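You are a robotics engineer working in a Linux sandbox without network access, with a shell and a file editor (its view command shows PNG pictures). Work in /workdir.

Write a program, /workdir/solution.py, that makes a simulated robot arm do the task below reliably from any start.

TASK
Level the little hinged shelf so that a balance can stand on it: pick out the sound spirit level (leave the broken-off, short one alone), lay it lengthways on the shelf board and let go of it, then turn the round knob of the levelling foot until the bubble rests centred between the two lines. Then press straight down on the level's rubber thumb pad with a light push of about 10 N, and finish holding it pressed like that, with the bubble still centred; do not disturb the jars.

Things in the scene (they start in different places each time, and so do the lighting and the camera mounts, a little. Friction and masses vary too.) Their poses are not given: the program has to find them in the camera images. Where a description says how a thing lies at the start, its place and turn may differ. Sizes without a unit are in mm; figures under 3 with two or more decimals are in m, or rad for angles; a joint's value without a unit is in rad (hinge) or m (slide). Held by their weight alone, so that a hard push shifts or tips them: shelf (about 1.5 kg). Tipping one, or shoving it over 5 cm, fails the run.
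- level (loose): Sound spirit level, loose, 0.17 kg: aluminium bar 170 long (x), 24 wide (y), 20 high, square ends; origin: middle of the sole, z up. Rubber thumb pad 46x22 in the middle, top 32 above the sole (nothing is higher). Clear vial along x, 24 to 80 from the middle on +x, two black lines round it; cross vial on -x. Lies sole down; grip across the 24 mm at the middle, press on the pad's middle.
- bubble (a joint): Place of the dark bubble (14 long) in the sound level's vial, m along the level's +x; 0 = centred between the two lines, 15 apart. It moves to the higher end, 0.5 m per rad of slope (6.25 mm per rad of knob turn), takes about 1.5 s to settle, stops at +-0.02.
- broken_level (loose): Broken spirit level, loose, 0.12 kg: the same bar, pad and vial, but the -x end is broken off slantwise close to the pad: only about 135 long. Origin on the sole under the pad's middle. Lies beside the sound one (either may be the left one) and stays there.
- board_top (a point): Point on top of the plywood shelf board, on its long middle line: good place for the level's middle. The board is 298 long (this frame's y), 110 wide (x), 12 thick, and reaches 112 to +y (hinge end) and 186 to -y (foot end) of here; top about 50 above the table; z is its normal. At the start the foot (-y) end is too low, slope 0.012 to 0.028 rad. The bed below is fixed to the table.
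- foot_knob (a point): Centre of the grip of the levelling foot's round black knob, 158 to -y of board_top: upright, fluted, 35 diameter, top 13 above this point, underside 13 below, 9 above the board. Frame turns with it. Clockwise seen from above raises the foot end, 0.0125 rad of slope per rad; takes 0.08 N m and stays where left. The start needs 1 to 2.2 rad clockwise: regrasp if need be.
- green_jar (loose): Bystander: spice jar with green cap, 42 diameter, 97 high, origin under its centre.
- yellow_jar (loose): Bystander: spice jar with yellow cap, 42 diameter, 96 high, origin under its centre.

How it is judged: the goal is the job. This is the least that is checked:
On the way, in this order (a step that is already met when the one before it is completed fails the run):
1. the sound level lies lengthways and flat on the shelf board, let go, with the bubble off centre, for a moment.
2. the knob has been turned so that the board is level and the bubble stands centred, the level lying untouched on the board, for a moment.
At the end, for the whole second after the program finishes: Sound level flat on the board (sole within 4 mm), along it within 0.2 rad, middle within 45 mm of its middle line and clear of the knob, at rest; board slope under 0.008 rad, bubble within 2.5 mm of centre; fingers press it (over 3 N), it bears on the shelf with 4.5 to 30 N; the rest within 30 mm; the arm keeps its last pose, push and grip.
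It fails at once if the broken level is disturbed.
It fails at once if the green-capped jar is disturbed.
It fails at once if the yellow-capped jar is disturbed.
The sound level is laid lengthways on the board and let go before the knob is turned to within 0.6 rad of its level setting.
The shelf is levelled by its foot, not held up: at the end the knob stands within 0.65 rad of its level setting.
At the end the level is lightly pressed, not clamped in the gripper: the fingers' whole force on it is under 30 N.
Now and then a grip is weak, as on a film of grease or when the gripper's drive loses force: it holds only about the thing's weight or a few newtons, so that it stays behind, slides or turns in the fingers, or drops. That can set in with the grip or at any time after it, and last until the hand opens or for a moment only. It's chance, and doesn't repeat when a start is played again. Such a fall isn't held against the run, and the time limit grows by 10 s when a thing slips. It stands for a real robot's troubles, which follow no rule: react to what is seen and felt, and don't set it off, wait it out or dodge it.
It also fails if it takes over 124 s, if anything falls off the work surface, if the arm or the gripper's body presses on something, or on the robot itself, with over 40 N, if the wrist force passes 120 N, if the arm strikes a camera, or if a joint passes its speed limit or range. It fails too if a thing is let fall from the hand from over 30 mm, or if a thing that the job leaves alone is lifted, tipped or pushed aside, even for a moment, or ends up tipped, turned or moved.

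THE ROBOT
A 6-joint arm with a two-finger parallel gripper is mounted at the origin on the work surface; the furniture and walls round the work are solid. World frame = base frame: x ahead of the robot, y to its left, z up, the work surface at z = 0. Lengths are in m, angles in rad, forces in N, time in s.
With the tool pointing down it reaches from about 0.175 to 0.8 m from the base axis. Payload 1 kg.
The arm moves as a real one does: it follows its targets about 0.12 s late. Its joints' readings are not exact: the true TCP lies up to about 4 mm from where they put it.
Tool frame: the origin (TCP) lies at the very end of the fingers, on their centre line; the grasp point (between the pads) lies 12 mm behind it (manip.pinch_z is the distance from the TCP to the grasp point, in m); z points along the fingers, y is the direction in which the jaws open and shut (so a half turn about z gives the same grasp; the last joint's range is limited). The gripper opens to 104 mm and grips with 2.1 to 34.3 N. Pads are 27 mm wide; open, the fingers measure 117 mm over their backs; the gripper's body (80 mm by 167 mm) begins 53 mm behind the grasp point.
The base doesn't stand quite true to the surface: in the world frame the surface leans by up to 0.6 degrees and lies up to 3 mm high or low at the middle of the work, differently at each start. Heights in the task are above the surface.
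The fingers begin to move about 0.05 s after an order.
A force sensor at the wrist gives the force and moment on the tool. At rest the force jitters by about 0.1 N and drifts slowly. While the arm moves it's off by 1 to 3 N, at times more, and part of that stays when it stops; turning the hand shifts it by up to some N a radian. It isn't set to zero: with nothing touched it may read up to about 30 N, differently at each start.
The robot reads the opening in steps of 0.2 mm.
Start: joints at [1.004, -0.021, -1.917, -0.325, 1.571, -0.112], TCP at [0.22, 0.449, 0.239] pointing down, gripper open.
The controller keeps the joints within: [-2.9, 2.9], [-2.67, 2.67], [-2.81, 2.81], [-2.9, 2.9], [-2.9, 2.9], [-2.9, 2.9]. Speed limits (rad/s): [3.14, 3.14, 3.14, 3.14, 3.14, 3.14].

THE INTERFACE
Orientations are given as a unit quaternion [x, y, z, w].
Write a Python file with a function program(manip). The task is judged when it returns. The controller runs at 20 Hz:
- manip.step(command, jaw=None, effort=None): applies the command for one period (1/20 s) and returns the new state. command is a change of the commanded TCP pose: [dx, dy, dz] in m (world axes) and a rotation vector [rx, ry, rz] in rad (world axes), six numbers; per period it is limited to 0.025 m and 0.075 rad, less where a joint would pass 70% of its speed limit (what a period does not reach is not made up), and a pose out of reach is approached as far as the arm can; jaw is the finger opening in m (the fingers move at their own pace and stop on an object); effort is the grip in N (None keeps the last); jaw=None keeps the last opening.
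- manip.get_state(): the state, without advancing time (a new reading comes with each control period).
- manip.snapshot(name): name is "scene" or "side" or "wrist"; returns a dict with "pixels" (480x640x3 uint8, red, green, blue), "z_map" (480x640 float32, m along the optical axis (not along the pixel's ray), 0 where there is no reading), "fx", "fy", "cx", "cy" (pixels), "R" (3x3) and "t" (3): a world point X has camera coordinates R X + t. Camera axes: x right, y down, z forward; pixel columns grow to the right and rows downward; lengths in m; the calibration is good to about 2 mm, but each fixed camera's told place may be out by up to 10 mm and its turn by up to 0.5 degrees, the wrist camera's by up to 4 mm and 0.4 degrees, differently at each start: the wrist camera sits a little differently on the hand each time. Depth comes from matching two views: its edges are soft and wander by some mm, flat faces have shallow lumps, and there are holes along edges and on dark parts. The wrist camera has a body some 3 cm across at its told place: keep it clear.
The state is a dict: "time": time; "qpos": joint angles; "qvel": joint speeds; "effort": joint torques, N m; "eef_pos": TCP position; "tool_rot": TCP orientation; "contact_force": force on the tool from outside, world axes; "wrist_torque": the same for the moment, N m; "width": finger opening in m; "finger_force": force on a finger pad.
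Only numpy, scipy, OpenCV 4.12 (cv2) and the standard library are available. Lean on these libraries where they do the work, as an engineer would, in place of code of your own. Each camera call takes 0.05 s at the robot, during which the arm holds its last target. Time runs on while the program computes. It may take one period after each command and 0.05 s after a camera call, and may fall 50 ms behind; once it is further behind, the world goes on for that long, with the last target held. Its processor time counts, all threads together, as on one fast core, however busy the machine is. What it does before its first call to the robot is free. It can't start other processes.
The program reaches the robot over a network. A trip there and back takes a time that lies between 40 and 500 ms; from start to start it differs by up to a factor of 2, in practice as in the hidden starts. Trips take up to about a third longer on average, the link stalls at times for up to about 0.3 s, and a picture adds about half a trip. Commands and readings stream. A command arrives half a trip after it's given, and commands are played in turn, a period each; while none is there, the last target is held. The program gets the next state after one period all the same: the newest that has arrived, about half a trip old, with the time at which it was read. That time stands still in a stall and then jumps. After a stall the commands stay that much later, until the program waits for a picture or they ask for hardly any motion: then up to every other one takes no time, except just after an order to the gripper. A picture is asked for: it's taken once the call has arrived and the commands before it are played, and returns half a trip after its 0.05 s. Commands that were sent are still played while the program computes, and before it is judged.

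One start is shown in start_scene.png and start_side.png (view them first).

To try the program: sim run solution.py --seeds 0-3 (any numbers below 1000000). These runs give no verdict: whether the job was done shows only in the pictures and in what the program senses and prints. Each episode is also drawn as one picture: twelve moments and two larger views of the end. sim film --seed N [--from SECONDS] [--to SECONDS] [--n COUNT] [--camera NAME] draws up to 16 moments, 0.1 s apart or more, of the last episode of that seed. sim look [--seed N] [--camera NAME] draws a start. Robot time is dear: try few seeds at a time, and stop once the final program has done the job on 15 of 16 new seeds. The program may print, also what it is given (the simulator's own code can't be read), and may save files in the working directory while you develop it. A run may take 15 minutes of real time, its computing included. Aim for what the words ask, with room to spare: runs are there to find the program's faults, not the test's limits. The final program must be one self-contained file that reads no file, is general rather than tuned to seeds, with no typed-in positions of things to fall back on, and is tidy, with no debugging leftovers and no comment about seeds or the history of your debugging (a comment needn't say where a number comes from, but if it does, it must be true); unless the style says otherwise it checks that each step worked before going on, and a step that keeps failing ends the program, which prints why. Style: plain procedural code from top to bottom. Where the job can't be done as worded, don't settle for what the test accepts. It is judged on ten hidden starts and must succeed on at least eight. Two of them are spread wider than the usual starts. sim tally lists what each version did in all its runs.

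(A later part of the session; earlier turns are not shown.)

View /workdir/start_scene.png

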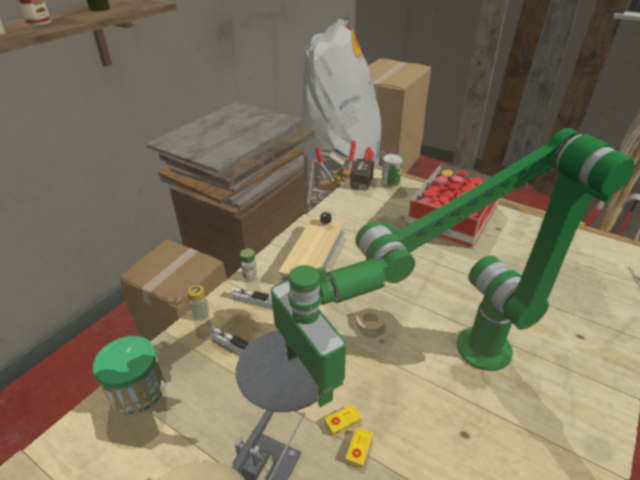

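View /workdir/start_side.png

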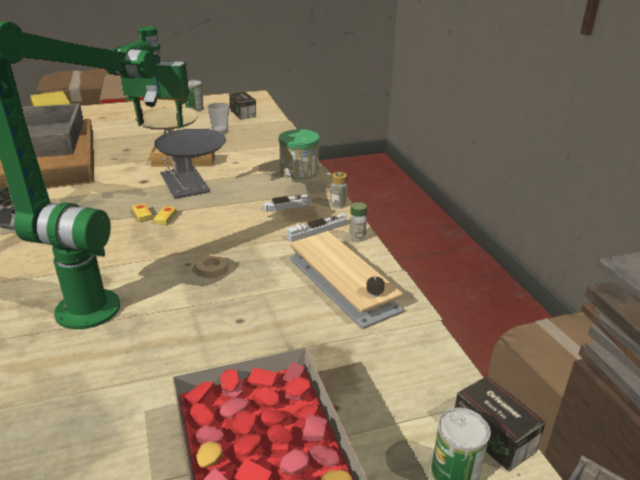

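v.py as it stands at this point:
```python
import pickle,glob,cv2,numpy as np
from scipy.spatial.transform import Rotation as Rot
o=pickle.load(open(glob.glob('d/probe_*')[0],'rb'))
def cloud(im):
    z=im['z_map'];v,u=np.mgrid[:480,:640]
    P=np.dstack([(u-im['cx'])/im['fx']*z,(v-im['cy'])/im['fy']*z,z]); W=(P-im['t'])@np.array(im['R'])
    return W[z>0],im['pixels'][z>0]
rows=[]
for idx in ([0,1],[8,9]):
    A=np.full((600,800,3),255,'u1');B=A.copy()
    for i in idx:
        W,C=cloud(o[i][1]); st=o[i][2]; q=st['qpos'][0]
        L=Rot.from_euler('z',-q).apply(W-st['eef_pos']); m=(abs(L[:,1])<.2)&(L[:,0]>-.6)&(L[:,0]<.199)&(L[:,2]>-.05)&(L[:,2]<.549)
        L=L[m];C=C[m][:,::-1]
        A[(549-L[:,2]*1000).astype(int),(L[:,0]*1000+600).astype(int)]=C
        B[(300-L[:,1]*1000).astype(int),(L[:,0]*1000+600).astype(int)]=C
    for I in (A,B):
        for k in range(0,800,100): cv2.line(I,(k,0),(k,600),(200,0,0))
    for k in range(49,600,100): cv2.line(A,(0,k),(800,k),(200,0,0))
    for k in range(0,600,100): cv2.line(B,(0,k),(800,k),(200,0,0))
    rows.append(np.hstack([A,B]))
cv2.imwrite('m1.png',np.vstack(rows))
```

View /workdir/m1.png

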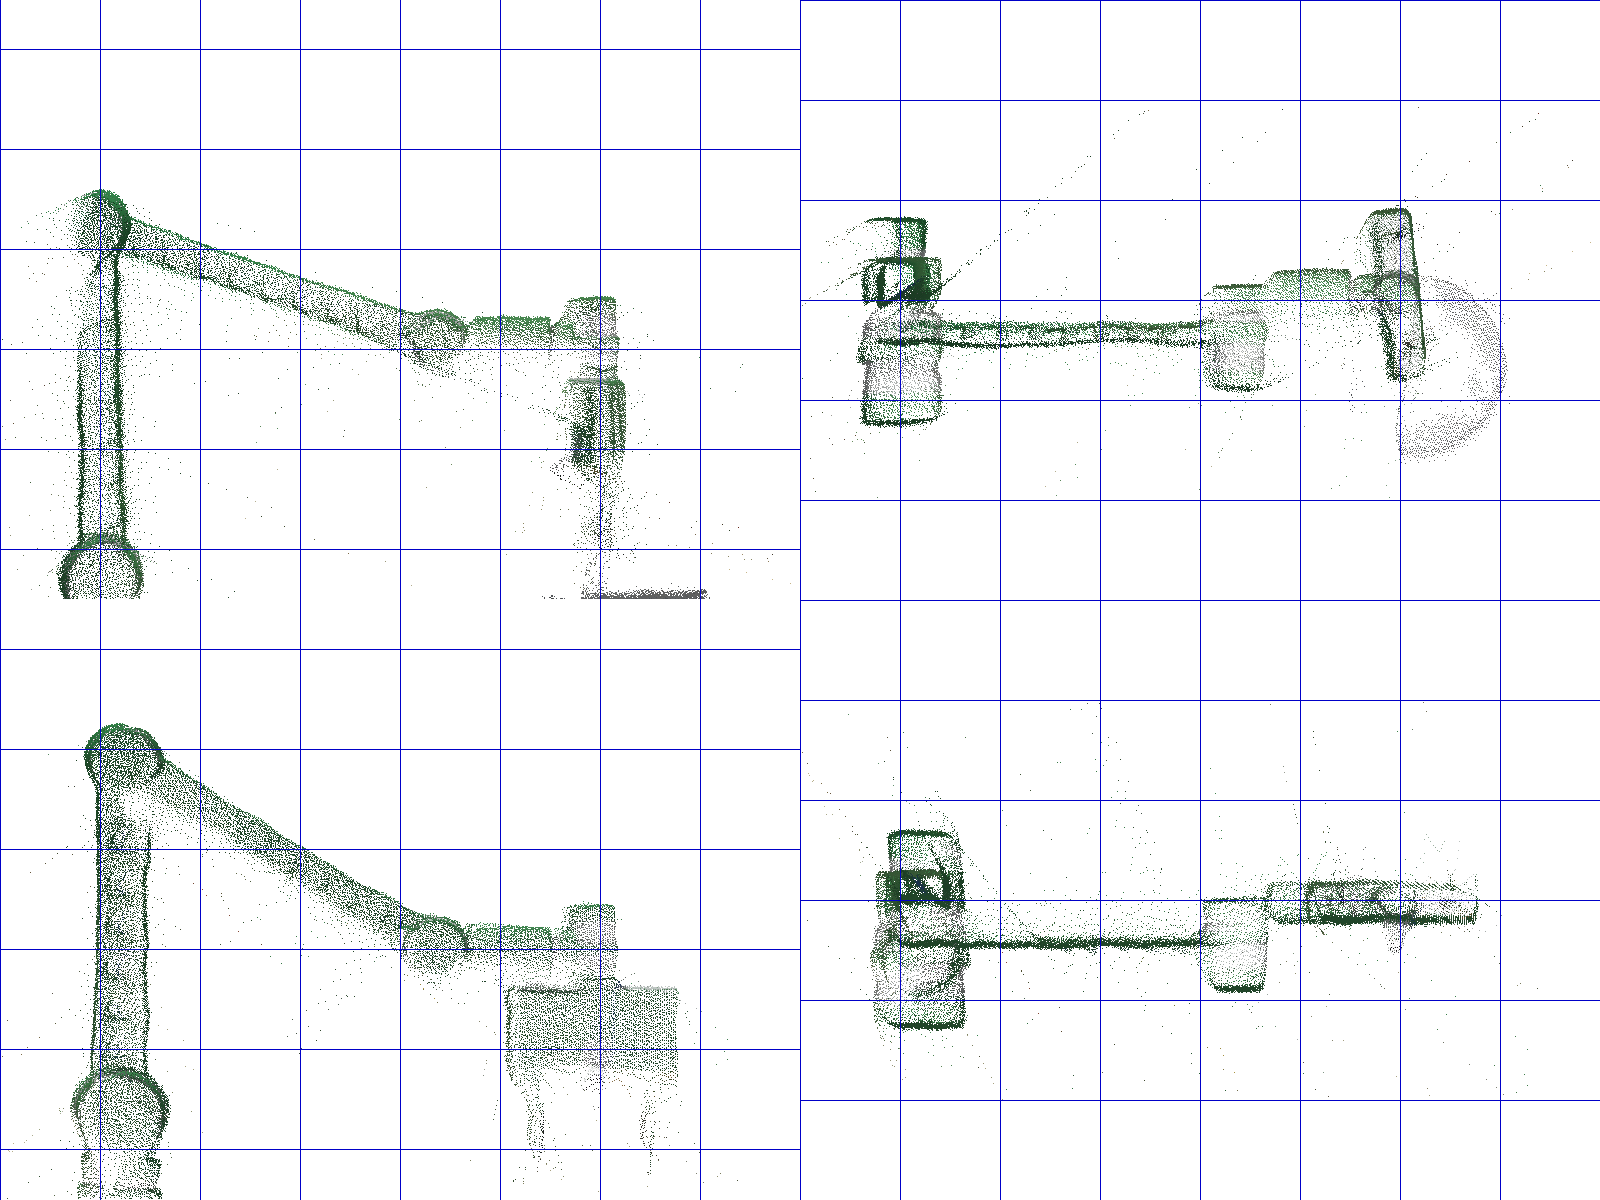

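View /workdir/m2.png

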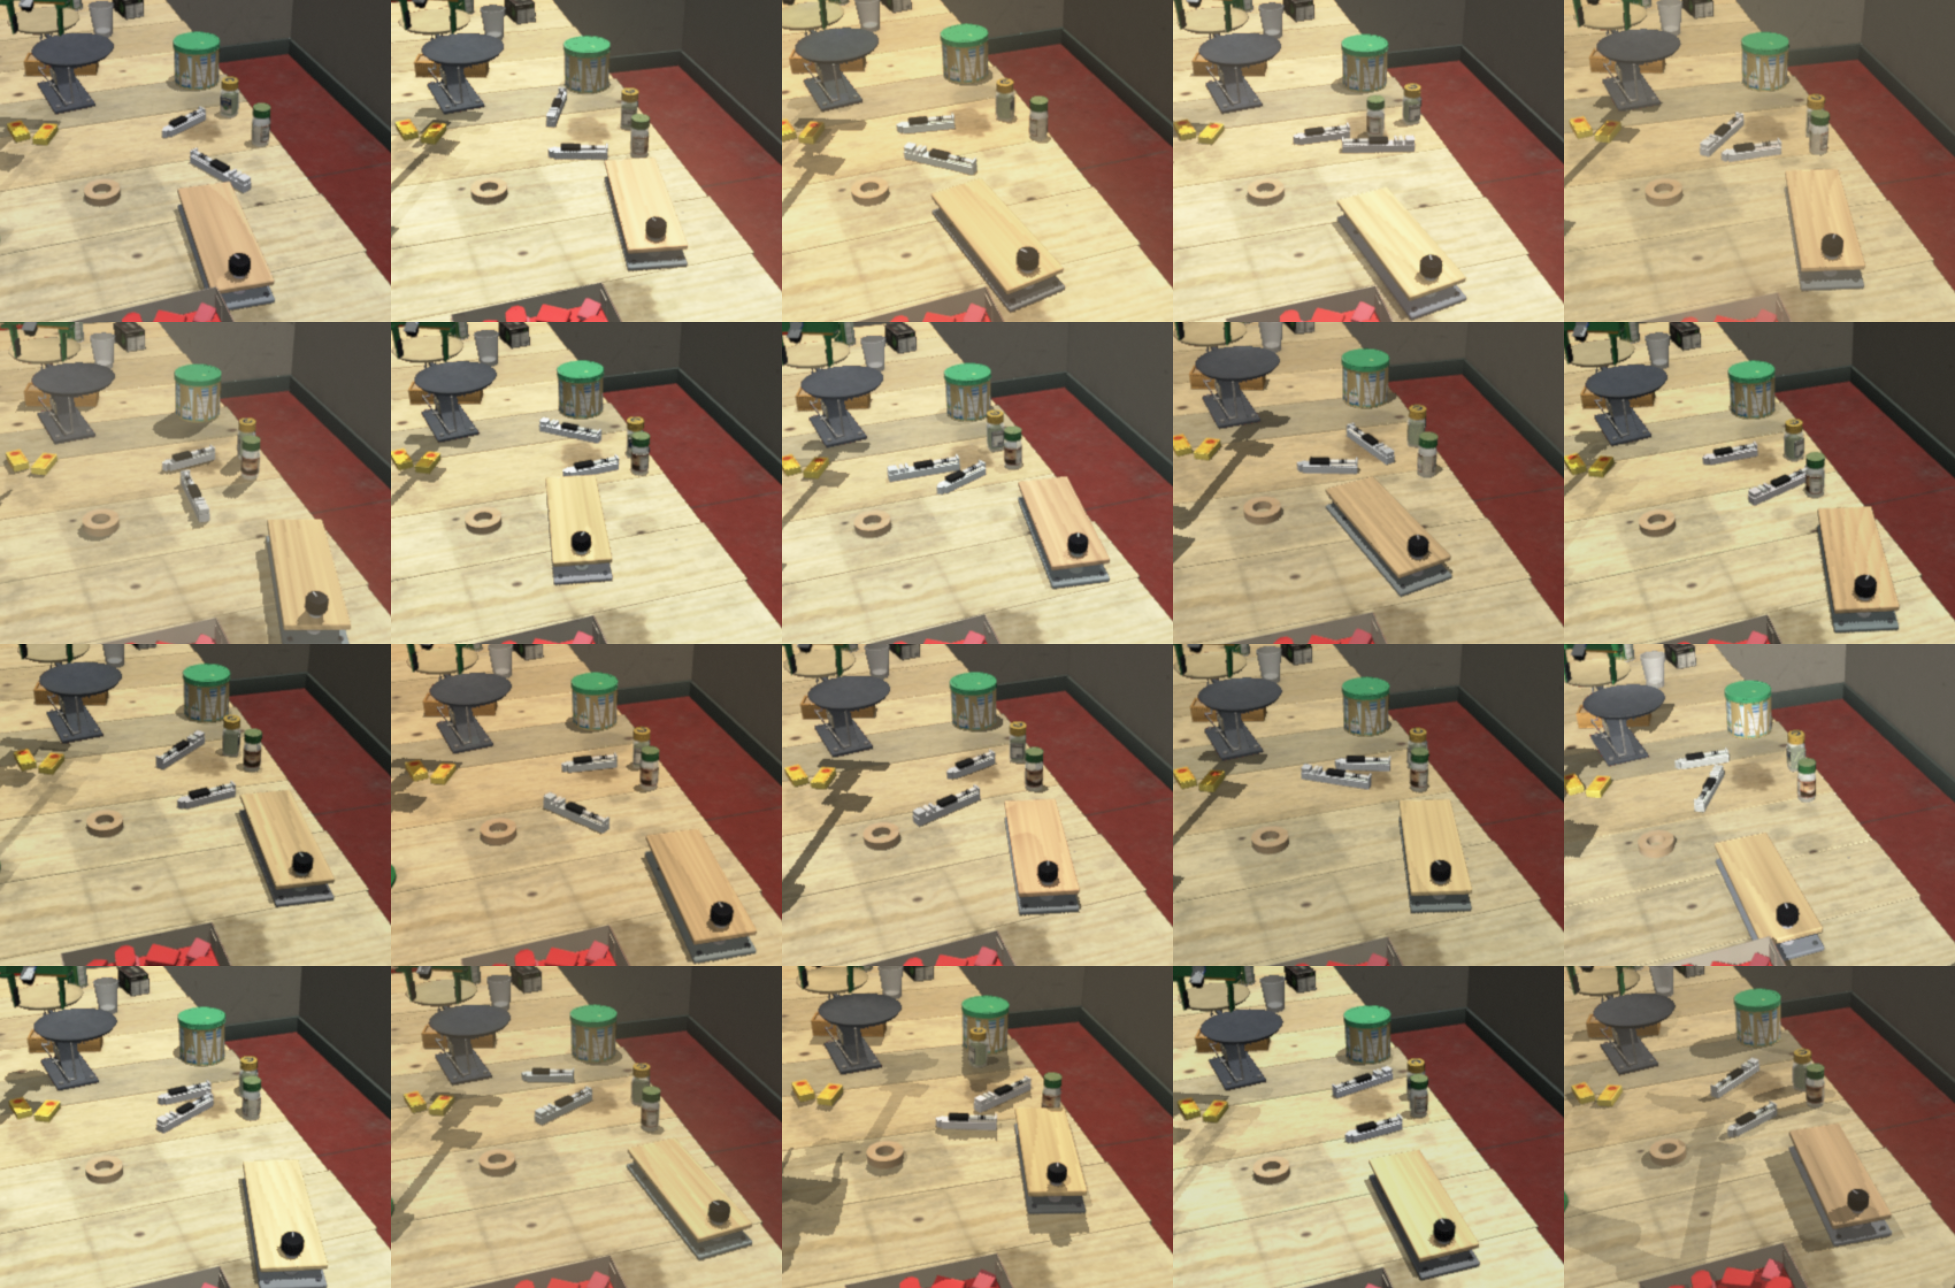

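```bash
cd /workdir; cat > p1.py <<'E'
"""Level the hinged shelf with the sound spirit level, then press the level's thumb pad.

A pose is [x, y, z, yaw, pitch, roll] in the world frame. For the hand it is the pose of the
TCP with z up (against the fingers), x towards the wrist camera and y along the jaws.
"""
import cv2
import numpy as np
from scipy import ndimage
from scipy.spatial.transform import Rotation

PERIOD = 0.05
FINGERS_DOWN = Rotation.from_euler("x", np.pi)
TRAVEL_Z = 0.27          # fingertip height above everything on the bench
WRIST_RANGE = 2.7        # usable turn of the last joint
WRIST_OFFSET = 0.056     # the hand's distance to the left of the arm's plane

LEVEL_HALF = 0.085
LEVEL_WIDTH = 0.024
PAD_TOP = 0.032
VIAL_X = 0.052
LINE_GAP = 0.015
KNOB_TO_SEAT = 0.158
KNOB_TOP = 0.035         # above the board
KNOB_DIAMETER = 0.035
BUBBLE_PER_RAD = 0.00625

CELL = 0.002             # top-down maps of the bench
MAP_ORIGIN = np.array([0.0, -0.7])
MAP_SHAPE = (450, 750)


def require(condition, why):
    if not condition:
        raise RuntimeError(why)


# ---------------------------------------------------------------- poses

def rotation(pose):
    return Rotation.from_euler("ZYX", pose[..., 3:])


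def wrap(angle):
    return (angle + np.pi) % (2 * np.pi) - np.pi


def arm_heading(xy):
    """The first joint's angle with the hand over this point."""
    return np.arctan2(xy[1], xy[0]) - np.arcsin(WRIST_OFFSET / np.hypot(xy[0], xy[1]))


def make_pose(position, rot):
    """The yaw is kept within half a turn of the arm, so that blends never wind up the wrist."""
    yaw, pitch, roll = rot.as_euler("ZYX")
    heading = arm_heading(position)
    return np.r_[position, heading + wrap(yaw - heading), pitch, roll]


def upright(position, yaw):
    return make_pose(position, Rotation.from_euler("z", yaw))


def raised(pose, dz):
    return pose + [0, 0, dz, 0, 0, 0]


def to_world(pose, points):
    return rotation(pose).apply(points) + pose[:3]


def to_local(pose, points):
    return (points - pose[:3]) @ rotation(pose).as_matrix()


def wrist_turn(pose):
    return abs(pose[3] - arm_heading(pose))


# ---------------------------------------------------------------- motion

def hand_pose(arm):
    state = arm["state"]
    return make_pose(state["eef_pos"], Rotation.from_quat(state["tool_rot"]) * FINGERS_DOWN)


def force(arm):
    return np.array(arm["state"]["contact_force"])


def step_to(arm, pose):
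    turn = (rotation(pose) * rotation(arm["target"]).inv()).as_rotvec()
    command = np.r_[pose[:3] - arm["target"][:3], turn]
    arm["state"] = arm["manip"].step(command, jaw=arm["jaw"], effort=arm["effort"])
    arm["target"] = np.array(pose)


def hold(arm, seconds):
    for _ in range(round(seconds / PERIOD)):
        step_to(arm, arm["target"])


def settle(arm):
    """Wait until fresh readings show the arm at rest."""
    hold(arm, 0.4)
    still = 0
    for _ in range(40):
        before = arm["state"]["time"]
        hold(arm, PERIOD)
        if arm["state"]["time"] > before:
            still = still + 1 if np.abs(arm["state"]["qvel"]).max() < 0.012 else 0
        if still >= 2:
            return


def follow(arm, poses, speed=0.25, turn_speed=1.0, stop=None):
    """Run smoothly along a chain of poses. False if stop() cut the motion short."""
    chain = np.vstack([arm["target"], np.asarray(poses) + arm["trim"]])
    legs = np.diff(chain, axis=0)
    times = np.maximum(np.linalg.norm(legs[:, :3], axis=1) / speed,
                       np.linalg.norm(legs[:, 3:], axis=1) / turn_speed)
    knots = np.r_[0, np.cumsum(times + 1e-6)]
    count = int(np.ceil(knots[-1] / PERIOD))
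    ramp = 7
    progress = np.cumsum(np.convolve(np.ones(count), np.hanning(ramp + 2)[1:-1]))
    for t in progress / progress[-1] * knots[-1]:
        step_to(arm, np.array([np.interp(t, knots, column) for column in chain.T]))
        if stop is not None and stop():
            return False
    return True


def reach(arm, pose, speed=0.25):
    """Go to a pose and trim away the servos' standing error there."""
    follow(arm, [pose], speed)
    settle(arm)
    error = pose - hand_pose(arm)
    require(np.linalg.norm(error[:3]) < 0.015, "the arm cannot reach its target")
    arm["trim"] = arm["trim"] + error
    follow(arm, [pose])


def set_jaws(arm, opening, effort):
    """Order the fingers and wait until they have stopped; returns the opening."""
    arm["jaw"], arm["effort"] = opening, effort
    hold(arm, 0.5)
    widths = {}
    for _ in range(50):
        hold(arm, PERIOD)
        widths[arm["state"]["time"]] = arm["state"]["width"]
        recent = list(widths.values())[-4:]
        if len(recent) == 4 and np.ptp(recent) < 0.0003:
            break
    return arm["state"]["width"]


# ---------------------------------------------------------------- seeing

def look(arm):
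    settle(arm)
    picture = arm["manip"].snapshot("wrist")
    arm["state"] = arm["manip"].get_state()
    return make_view(picture, hand_pose(arm), arm["camera_shift"])


def make_view(picture, hand, camera_shift):
    """A wrist picture with its world points; the hand itself and depth jumps are left out."""
    R = np.array(picture["R"])
    eye = -R.T @ picture["t"] + rotation(hand).apply(camera_shift)
    depth = picture["z_map"]
    rows, columns = np.indices(depth.shape, dtype=np.float32)
    rays = np.dstack([(columns - picture["cx"]) / picture["fx"],
                      (rows - picture["cy"]) / picture["fy"], np.ones_like(rows)]) @ R
    points = eye + rays * depth[..., None]
    square = np.ones((3, 3), np.uint8)
    jump = cv2.dilate(depth, square) - cv2.erode(np.where(depth > 0, depth, np.float32(9)), square)
    own = (depth > 0) & (to_local(hand, points)[..., 2] > 0.035)
    local = to_local(hand, points)
    own |= (depth > 0) & (local[..., 2] > -0.003) & (np.abs(local[..., 0]) < 0.02) & (np.abs(local[..., 1]) > arm_gap(picture))
    valid = (depth > 0) & (jump < 0.012) & (cv2.dilate(own.astype(np.uint8), square, iterations=4) == 0)
    bright = picture["pixels"].max(axis=2).astype(np.float32)
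    return {"R": R, "eye": eye, "rays": rays, "points": points, "valid": valid, "bright": bright,
            "dark": bright < 0.35 * np.median(bright[valid]),
            "K": np.array([[picture["fx"], 0, picture["cx"]], [0, picture["fy"], picture["cy"]], [0, 0, 1]])}
def arm_gap(p): return 0.0
E
cat > rec.py <<'E'

# ---- development recorder (not part of the solution)
import pickle as _pk, time as _tm, os as _os
class _Rec:
    def __init__(s,m): s.m=m; s.pinch_z=m.pinch_z; s.steps=[]; s.snaps=[]
    def step(s,c,jaw=None,effort=None):
        st=s.m.step(c,jaw=jaw,effort=effort); s.steps.append((np.array(c),jaw,effort,st)); return st
    def get_state(s): return s.m.get_state()
    def snapshot(s,n):
        p=s.m.snapshot(n); s.snaps.append((n,p,s.m.get_state(),len(s.steps))); return p
_prog=program
def program(manip):
    r=_Rec(manip)
    try: _prog(r)
    finally:
        f='d/r_%d_%d.pkl'%(int(_tm.time()%1e6),int(abs(r.steps[0][3]['contact_force'][0])*1000)); print('saved',f)
        _pk.dump((r.steps,r.snaps),open(f,'wb'))
E
cat > t1.py <<'E'

def program(manip):
    arm=dict(manip=manip,state=manip.get_state(),jaw=0.104,effort=10.,trim=np.zeros(6),camera_shift=np.zeros(3))
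    arm['target']=hand_pose(arm)
    follow(arm,[raised(arm['target'],0.05)])
    for b in (0.8,0.4,0.0,-0.45):
        follow(arm,[np.r_[0.5*np.cos(b),0.5*np.sin(b),0.32,b,-0.1,0]],0.3); look(arm); print(arm['state']['time'],arm['state']['qpos'].round(2),hand_pose(arm)-arm['target'])
E
cat p1.py t1.py rec.py > dev.py; sim run dev.py --seeds 0,9,23 || sim run dev.py --seeds 0
python3 - <<'E'
import pickle,glob,numpy as np
from scipy.spatial.transform import Rotation as Rot
o=pickle.load(open(glob.glob('/workdir/d/probe_*')[0],'rb'))
for n,w,st in o[2:8]:
    R=Rot.from_quat(st['tool_rot']);print(R.inv().apply(-np.array(w['R']).T@w['t']-st['eef_pos']).round(4))
E
```

```text
seed 0: ran (9.42 s, 0.06 s of it while the program computed)
  peaks (forces smoothed over 0.04 s; joint_speed as a share of its limit): {'wrist_N': 1.54, 'joint_speed': 0.19}
  printed:
    2.2 [ 0.69 -0.12 -1.83 -0.24  1.58 -0.11] [ 0.00041165  0.00159235  0.00090091  0.00080133 -0.0052131  -0.0002506 ]
    4.1917 [ 0.29 -0.12 -1.83 -0.24  1.58 -0.11] [ 0.00110858  0.00181365  0.00085799  0.00120076 -0.00500172 -0.00173738]
    6.1 [-0.11 -0.12 -1.83 -0.24  1.58 -0.11] [ 0.00176488  0.00200697  0.00085373  0.00109458 -0.0050292  -0.00135855]
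    8.0333 [-0.56 -0.12 -1.83 -0.24  1.58 -0.11] [ 0.00248078  0.00179023  0.00085231  0.0011735  -0.00496952 -0.00185761]
    saved d/r_219470_7069.pkl
seed 9: ran (9.17 s)
  peaks (forces smoothed over 0.04 s; joint_speed as a share of its limit): {'wrist_N': 1.44, 'joint_speed': 0.2}
  printed:
    2.1583 [ 0.68 -0.12 -1.83 -0.24  1.58 -0.11] [ 0.00078187  0.00117769  0.00088768  0.00057463 -0.00496646 -0.00219265]
    4.025 [ 0.28 -0.12 -1.83 -0.24  1.58 -0.11] [ 1.89076430e-03  1.74039533e-06  8.72541483e-04 -2.52735607e-03
     -5.00070170e-03 -2.11845647e-03]
    5.825 [-0.11 -0.12 -1.83 -0.24  1.58 -0.11] [ 0.00178614  0.00036788  0.00085857 -0.00199825 -0.00497782 -0.00205872]
    7.775 [-0.56 -0.12 -1.83 -0.24  1.58 -0.11] [ 1.69375014e-03  6.69621614e-05  8.56400775e-04 -2.30272615e-03
     -4.97667757e-03 -2.08387579e-03]
    saved d/r_219470_7056.pkl
seed 23: ran (9.83 s, 0.11 s of it while the program computed)
  peaks (forces smoothed over 0.04 s; joint_speed as a share of its limit): {'wrist_N': 2.26, 'joint_speed': 0.2}
  printed:
    2.2333 [ 0.69 -0.12 -1.83 -0.24  1.58 -0.12] [-0.00066091  0.00153099  0.00084468  0.00204786 -0.00522622  0.00047061]
    4.2333 [ 0.29 -0.12 -1.83 -0.24  1.58 -0.12] [-0.0005187   0.00130902  0.00087055  0.00162895 -0.00532453  0.00045863]
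    6.2083 [-0.11 -0.13 -1.83 -0.24  1.58 -0.12] [-0.00060739  0.00146849  0.00085458  0.00167381 -0.00529046  0.00047518]
    8.4167 [-0.57 -0.13 -1.83 -0.24  1.58 -0.12] [-0.00056549  0.00155943  0.00086527  0.00184293 -0.00531584  0.00047954]
    saved d/r_219470_18425.pkl
seed 0 drawn, picture: /workdir/pics/film_4_0.png
seed 9 drawn, picture: /workdir/pics/film_4_9.png
seed 23 drawn, picture: /workdir/pics/film_4_23.png
3 run
[ 0.0651 -0.0192 -0.147 ]
[ 0.0651 -0.0192 -0.147 ]
[ 0.0652 -0.0193 -0.1472]
[ 0.0651 -0.0192 -0.1469]
[ 0.0656 -0.0194 -0.1468]
[ 0.0651 -0.0191 -0.1471]
```

```bash
cd /workdir; python3 - <<'E'
s=open('p1.py').read()
a=s.index('    own = (depth > 0) & (to_local'); b=s.index('    valid = (depth')
s=s[:a]+'''    local = to_local(hand, points)
    own = (depth > 0) & (local[..., 2] > own_above) & (np.abs(local[..., 0]) < 0.04) & (np.abs(local[..., 1]) < 0.09)
'''+s[b:]
s=s.replace('def arm_gap(p): return 0.0\n','').replace('hand, camera_shift):','hand, camera_shift, own_above=-0.008):')
open('p1.py','w').write(s)
E
cat > p2.py <<'E'


def fit_plane(points, tolerances):
    """z = a x + b y + c through the points, shedding outliers at each tolerance in turn."""
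    design = np.c_[points[:, :2], np.ones(len(points))]
    plane = np.array([0, 0, np.median(points[:, 2])])
    for tolerance in tolerances:
        near = np.abs(design @ plane - points[:, 2]) < tolerance
        plane = np.linalg.lstsq(design[near], points[near, 2], rcond=None)[0]
    return plane


def height_over(plane, points):
    return points[..., 2] - points[..., :2] @ plane[:2] - plane[2]


def cells(points):
    index = np.floor((points[..., :2] - MAP_ORIGIN) / CELL).astype(int)
    return tuple(np.clip(index[..., axis], 0, MAP_SHAPE[axis] - 1) for axis in (0, 1))


def disc(diameter):
    size = int(diameter / CELL) // 2 * 2 + 1
    return cv2.getStructuringElement(cv2.MORPH_ELLIPSE, (size, size))


def patches(points, narrowest):
    """The solid patches that the points form from above, as (outline cells' xy, member points)."""
    grid = np.zeros(MAP_SHAPE, np.uint8)
    index = cells(points)
    grid[index] = 1
    grid = cv2.morphologyEx(grid, cv2.MORPH_CLOSE, disc(0.010))
    grid = cv2.morphologyEx(grid, cv2.MORPH_OPEN, disc(narrowest))
    count, labels = cv2.connectedComponents(grid)
    owner = labels[index]
    return [((np.argwhere(labels == k) + 0.5) * CELL + MAP_ORIGIN, points[owner == k])
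            for k in range(1, count)]


def box_of(xy):
    """Centre, direction, length and width of the rectangle with these points' moments."""
    variances, axes = np.linalg.eigh(np.cov(xy.T))
    width, length = np.sqrt(12 * variances)
    return xy.mean(axis=0), np.arctan2(axes[1, 1], axes[0, 1]), length, width


def gather(views):
    points = np.vstack([view["points"][view["valid"]] for view in views])
    dark = np.concatenate([view["dark"][view["valid"]] for view in views])
    return points, dark


def find_sound_level(points, dark, table):
    """Pose of the level whose bar runs its full length on both sides of the black pad, or None."""
    height = height_over(table, points)
    keep = (height > 0.010) & (height < 0.13)
    points, dark = points[keep], dark[keep]
    best, best_error = None, 0.012
    for outline, pad in patches(points[dark], 0.014):
        centre, yaw, length, width = box_of(outline)
        if not (0.036 < length < 0.058 and 0.014 < width < 0.034):
            continue
        pose = np.r_[centre, np.percentile(pad[:, 2], 70) - PAD_TOP, yaw, 0, 0]
        near = points[np.linalg.norm(points[:, :2] - centre, axis=1) < 0.12]
        for corridor in (0.022, 0.017, 0.016):
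            local = to_local(pose, near)
            on_bar = (np.abs(local[:, 1]) < corridor) & (local[:, 2] > 0.012) & (local[:, 2] < PAD_TOP + 0.005)
            bar = local[on_bar & (np.abs(local[:, 0]) < LEVEL_HALF)]
            footprint = np.unique(np.round(bar[:, :2] / CELL), axis=0) * CELL
            slope, offset = np.polyfit(footprint[:, 0], footprint[:, 1], 1)
            pose[:3] = to_world(pose, [0, offset, 0])
            pose[3] += np.arctan(slope)
        along = local[on_bar & (np.abs(local[:, 1]) < 0.009), 0]
        ends = []
        for side in (along, -along):
            stations = np.r_[np.sort(side[side > 0.03]), 1.0]
            ends.append(stations[np.argmax(np.diff(stations) > 0.008)] if len(stations) > 1 else 0.0)
        print('cand',pose.round(3),round(length,4),round(width,4),np.round(ends,4))
        error = max(LEVEL_HALF - min(ends), (max(ends) - LEVEL_HALF) / 4)
        if error < best_error:
            best, best_error = pose, error
    return best


def find_board(points, table):
    """Pose of the seat for the level on the board, x towards the knob, and the knob's place; or None."""
    height = height_over(table, points)
    for outline, top in patches(points[(height > 0.036) & (height < 0.092)], 0.06):
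        centre, yaw, length, width = box_of(outline)
        print('board',centre,yaw,length,width)
        if not (0.27 < length < 0.33 and 0.095 < width < 0.13):
            continue
        plane = fit_plane(top[::4], (0.008, 0.004, 0.002))
        knobs = patches(top[height_over(plane, top) > 0.024], 0.02)
        if not knobs:
            continue
        knob = max((k[0] for k in knobs), key=len).mean(axis=0)
        axis = np.array([np.cos(yaw), np.sin(yaw)])
        axis *= np.sign(axis @ (knob - centre))
        seat = knob - KNOB_TO_SEAT * axis
        yaw = np.arctan2(axis[1], axis[0])
        pitch, roll = -plane[:2] @ axis, plane[:2] @ [-axis[1], axis[0]]
        print(knob,np.linalg.norm(knob-centre),(knob-centre)@[-axis[1], axis[0]])
        return np.r_[seat, plane @ [*seat, 1], yaw, pitch, roll]
    return None
E
cat > lib.py <<'E'
import pickle,glob,time,sys
def load(f):
    steps,snaps=pickle.load(open(f,'rb'))
    return steps,snaps
def views_of(snaps,**k): return [make_view(p,hand_pose({'state':st}),np.zeros(3),**k) for n,p,st,i in snaps]
E
cat > v.py <<'E'
exec(open('p1.py').read()+open('p2.py').read()+open('lib.py').read())
out=[];rg=[]
for f in sorted(glob.glob('d/r_*')):
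    steps,snaps=load(f);t=time.time();vs=views_of(snaps);pts,dark=gather(vs)
    table=fit_plane(pts[np.abs(pts[:,2])<.02][::20],(.012,.005,.003));print(f,table,time.time()-t)
    print(find_sound_level(pts,dark,table),time.time()-t);print(find_board(pts,table),time.time()-t)
    H=np.full(MAP_SHAPE,-1.);np.maximum.at(H,cells(pts),height_over(table,pts))
    h=cv2.applyColorMap(np.clip((H+.01)/.2*255,0,255).astype('u1'),cv2.COLORMAP_TURBO);h[H<-.5]=0
    h[cells(pts[dark])]=255
    out.append(np.rot90(h)); rg.append(np.hstack([cv2.resize(p['pixels'][...,::-1],None,fx=.7,fy=.7) for n,p,_,_ in snaps]))
    print('pan',np.percentile(pts[pts[:,2]>.15,2],[10,50,90]))
cv2.imwrite('m1.png',np.hstack(out));cv2.imwrite('m2.png',np.vstack(rg))
E
python3 v.py
```

View /workdir/m1.png

View /workdir/m2.png

```text
d/r_219470_18425.pkl [ 0.00313604 -0.00617678  0.00519947] 0.29699039459228516
cand [0.456 0.158 0.006 2.829 0.    0.   ] 0.0453 0.0217 [0.0513 0.0849]
cand [ 0.587  0.25   0.006 -2.677  0.     0.   ] 0.0464 0.022 [0.0847 0.0863]
[ 0.58717393  0.24984673  0.00585945 -2.67738845  0.          0.        ] 0.37195396423339844
board [ 0.59159089 -0.03250271] 1.3323137677528698 0.2884137360446483 0.10808361526568054
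[ 0.56225397 -0.15      ] 0.12110436704394295 -0.0007504200872591475
[ 0.59957806  0.00352821  0.05731167 -1.80927889  0.01188148  0.00342603] 0.4165959358215332
pan [0.18103725 0.18433848 0.19214233]
d/r_219470_7056.pkl [-0.00270461 -0.00323035  0.00368658] 0.22098946571350098
cand [ 4.290e-01  2.760e-01  1.000e-03 -3.158e+00  0.000e+00  0.000e+00] 0.0402 0.0201 [0.0511 0.0848]
cand [5.600e-01 1.920e-01 1.000e-03 2.895e+00 0.000e+00 0.000e+00] 0.0424 0.0274 [0.0839 0.0856]
[5.60366600e-01 1.91805314e-01 6.33918441e-04 2.89465475e+00
 0.00000000e+00 0.00000000e+00] 0.28836917877197266
board [ 0.47911098 -0.18618607] 1.7221610432348167 0.28039354061334665 0.1054923198774615
[ 0.49781275 -0.3075498 ] 0.12279621462686456 0.00018782033916367384
[ 0.47398834 -0.15135634  0.05314358 -1.41943161  0.00988085 -0.00280941] 0.32717442512512207
pan [0.178854   0.1821729  0.18999703]
d/r_219470_7069.pkl [-0.00035561  0.00819624  0.00469223] 0.1769406795501709
cand [ 0.468  0.443  0.008 -2.948  0.     0.   ] 0.0424 0.02 [0.0827 0.0845]
cand [0.517 0.166 0.006 2.795 0.    0.   ] 0.044 0.0221 [0.052 0.085]
[ 0.4675917   0.44273406  0.00829304 -2.94762432  0.          0.        ] 0.2509157657623291
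board [ 0.59897516 -0.11845359] 1.2539726020905788 0.281283918546732 0.10713852087888304
[ 0.56302609 -0.23844348] 0.12525936386913156 0.003222958777615827
[ 6.12250978e-01 -8.83071733e-02  5.35216995e-02 -1.88762005e+00
  3.29630858e-02  1.33949053e-03] 0.30133509635925293
pan [0.18528576 0.18845328 0.19632453]
```

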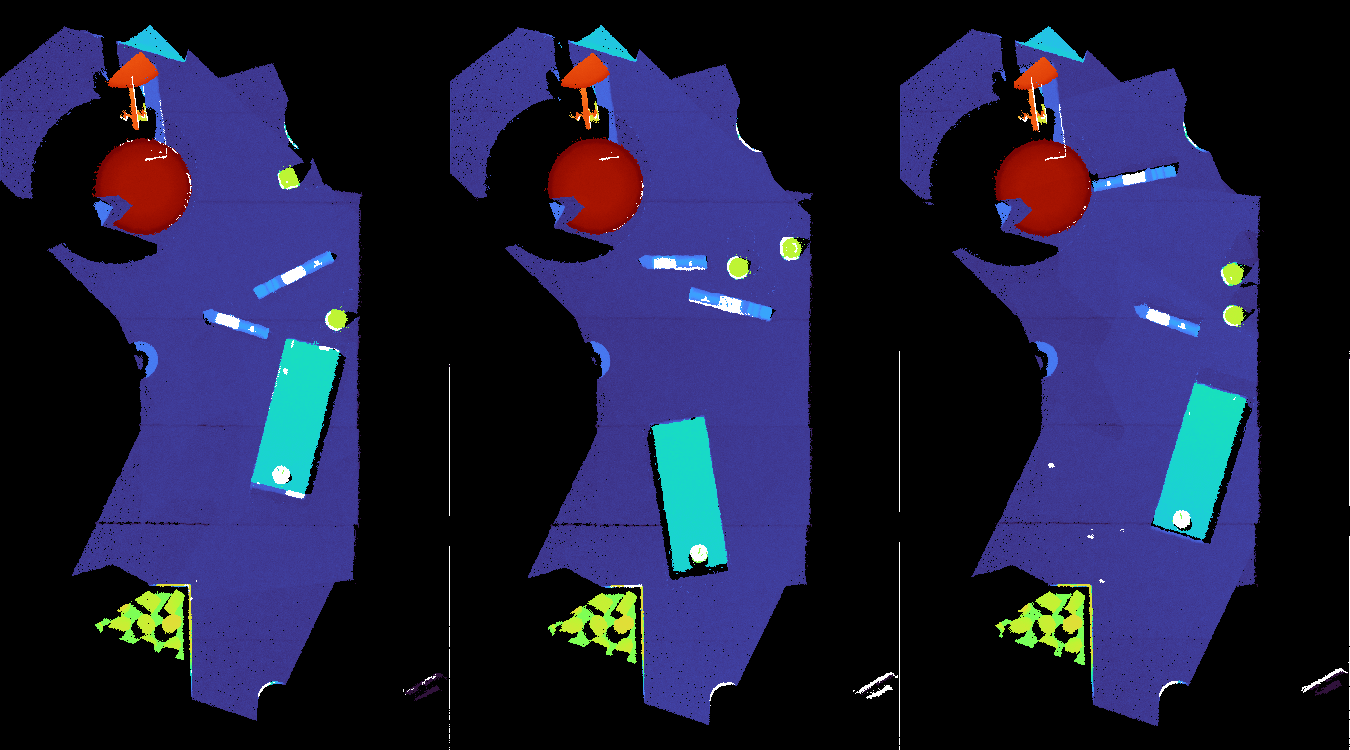

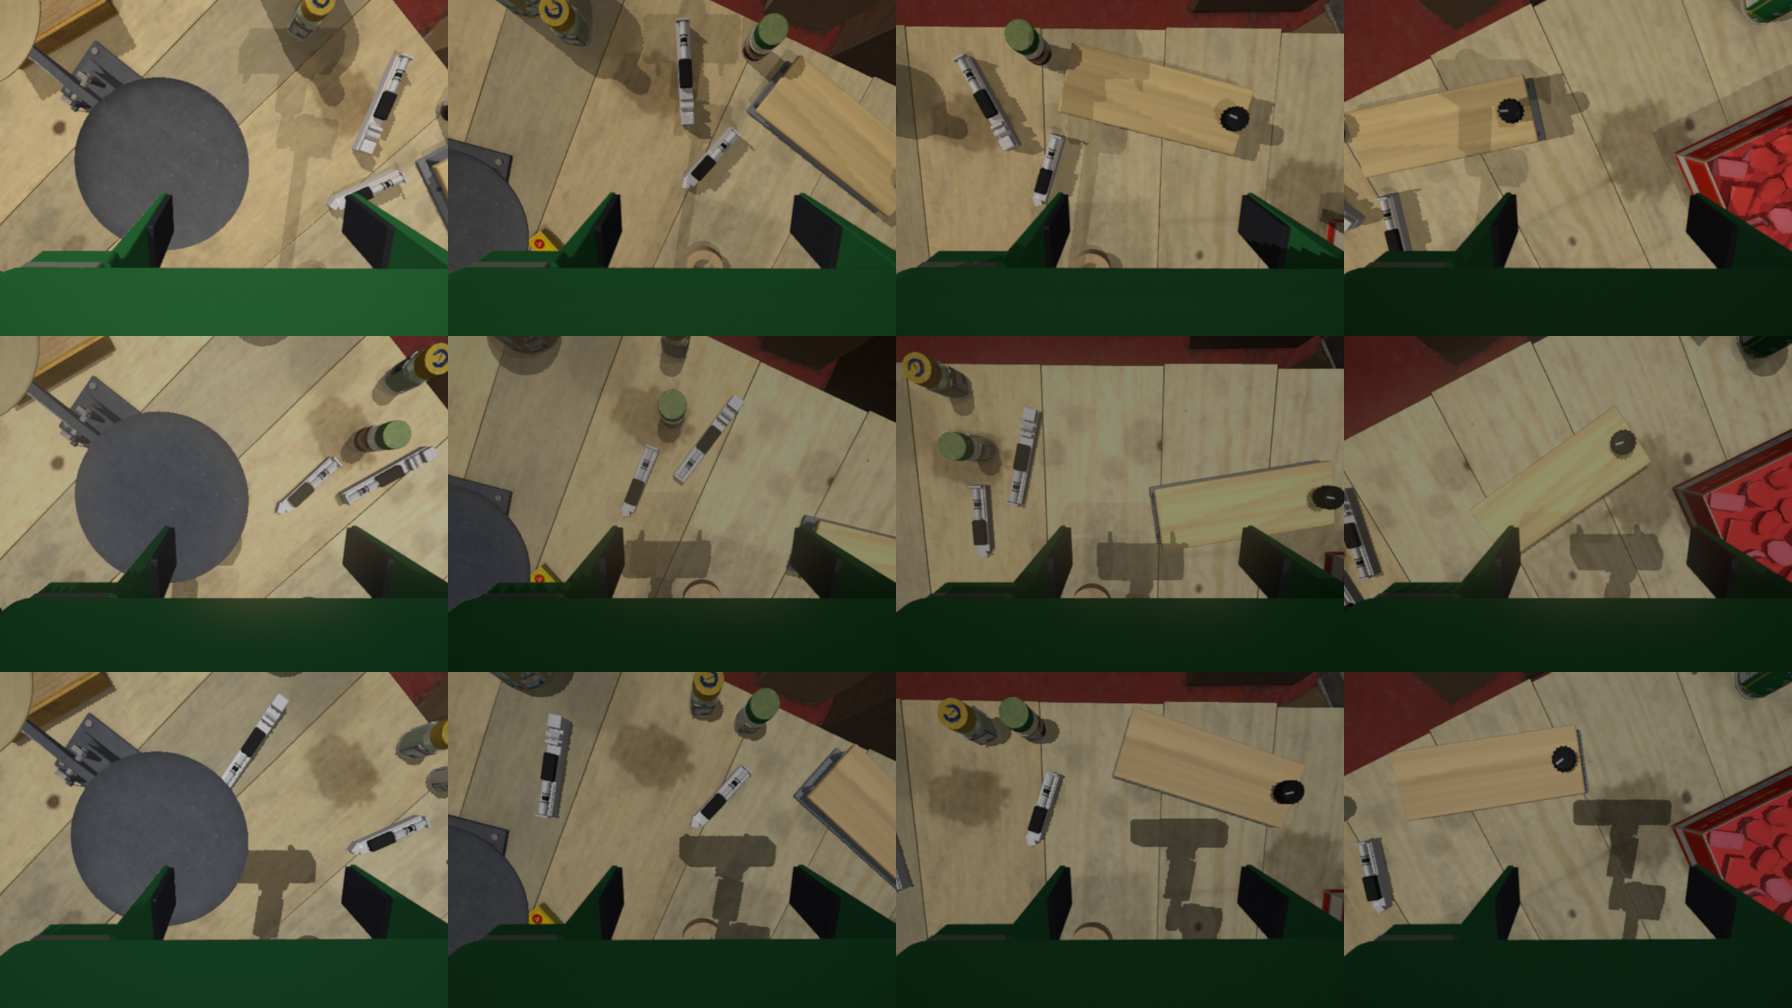

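```bash
cd /workdir; cat > v.py <<'E'
exec(open('p1.py').read()+open('p2.py').read()+open('lib.py').read())
o=pickle.load(open(glob.glob('d/probe_*')[0],'rb'))
rows=[]
for idx in ([0,1],[8,9],[3,4,5]):
    A=np.full((600,600,3),255,'u1');B=A.copy();C2=A.copy()
    for i in idx:
        n,im,st=o[i];h=hand_pose({'state':st});v=make_view(im,h,np.zeros(3));m=im['z_map']>0
        L=to_local(h,v['points'][m]);C=im['pixels'][m][:,::-1];m=(abs(L[:,:2]).max(1)<.149)&(L[:,2]>-.02)&(L[:,2]<.27);L=L[m];C=C[m]
        r=(550-L[:,2]*2000).astype(int);x=(L[:,0]*2000+300).astype(int);y=(L[:,1]*2000+300).astype(int)
        A[r,x]=C;B[r,y]=C;C2[x,y]=C
    for I in (A,B,C2):
        for k in range(0,600,100): cv2.line(I,(k,0),(k,600),(200,0,0));cv2.line(I,(0,k+50),(600,k+50),(200,0,0))
    rows.append(np.hstack([A,B,C2]))
cv2.imwrite('m1.png',np.vstack(rows))
E
python3 v.py
```

View /workdir/m1.png

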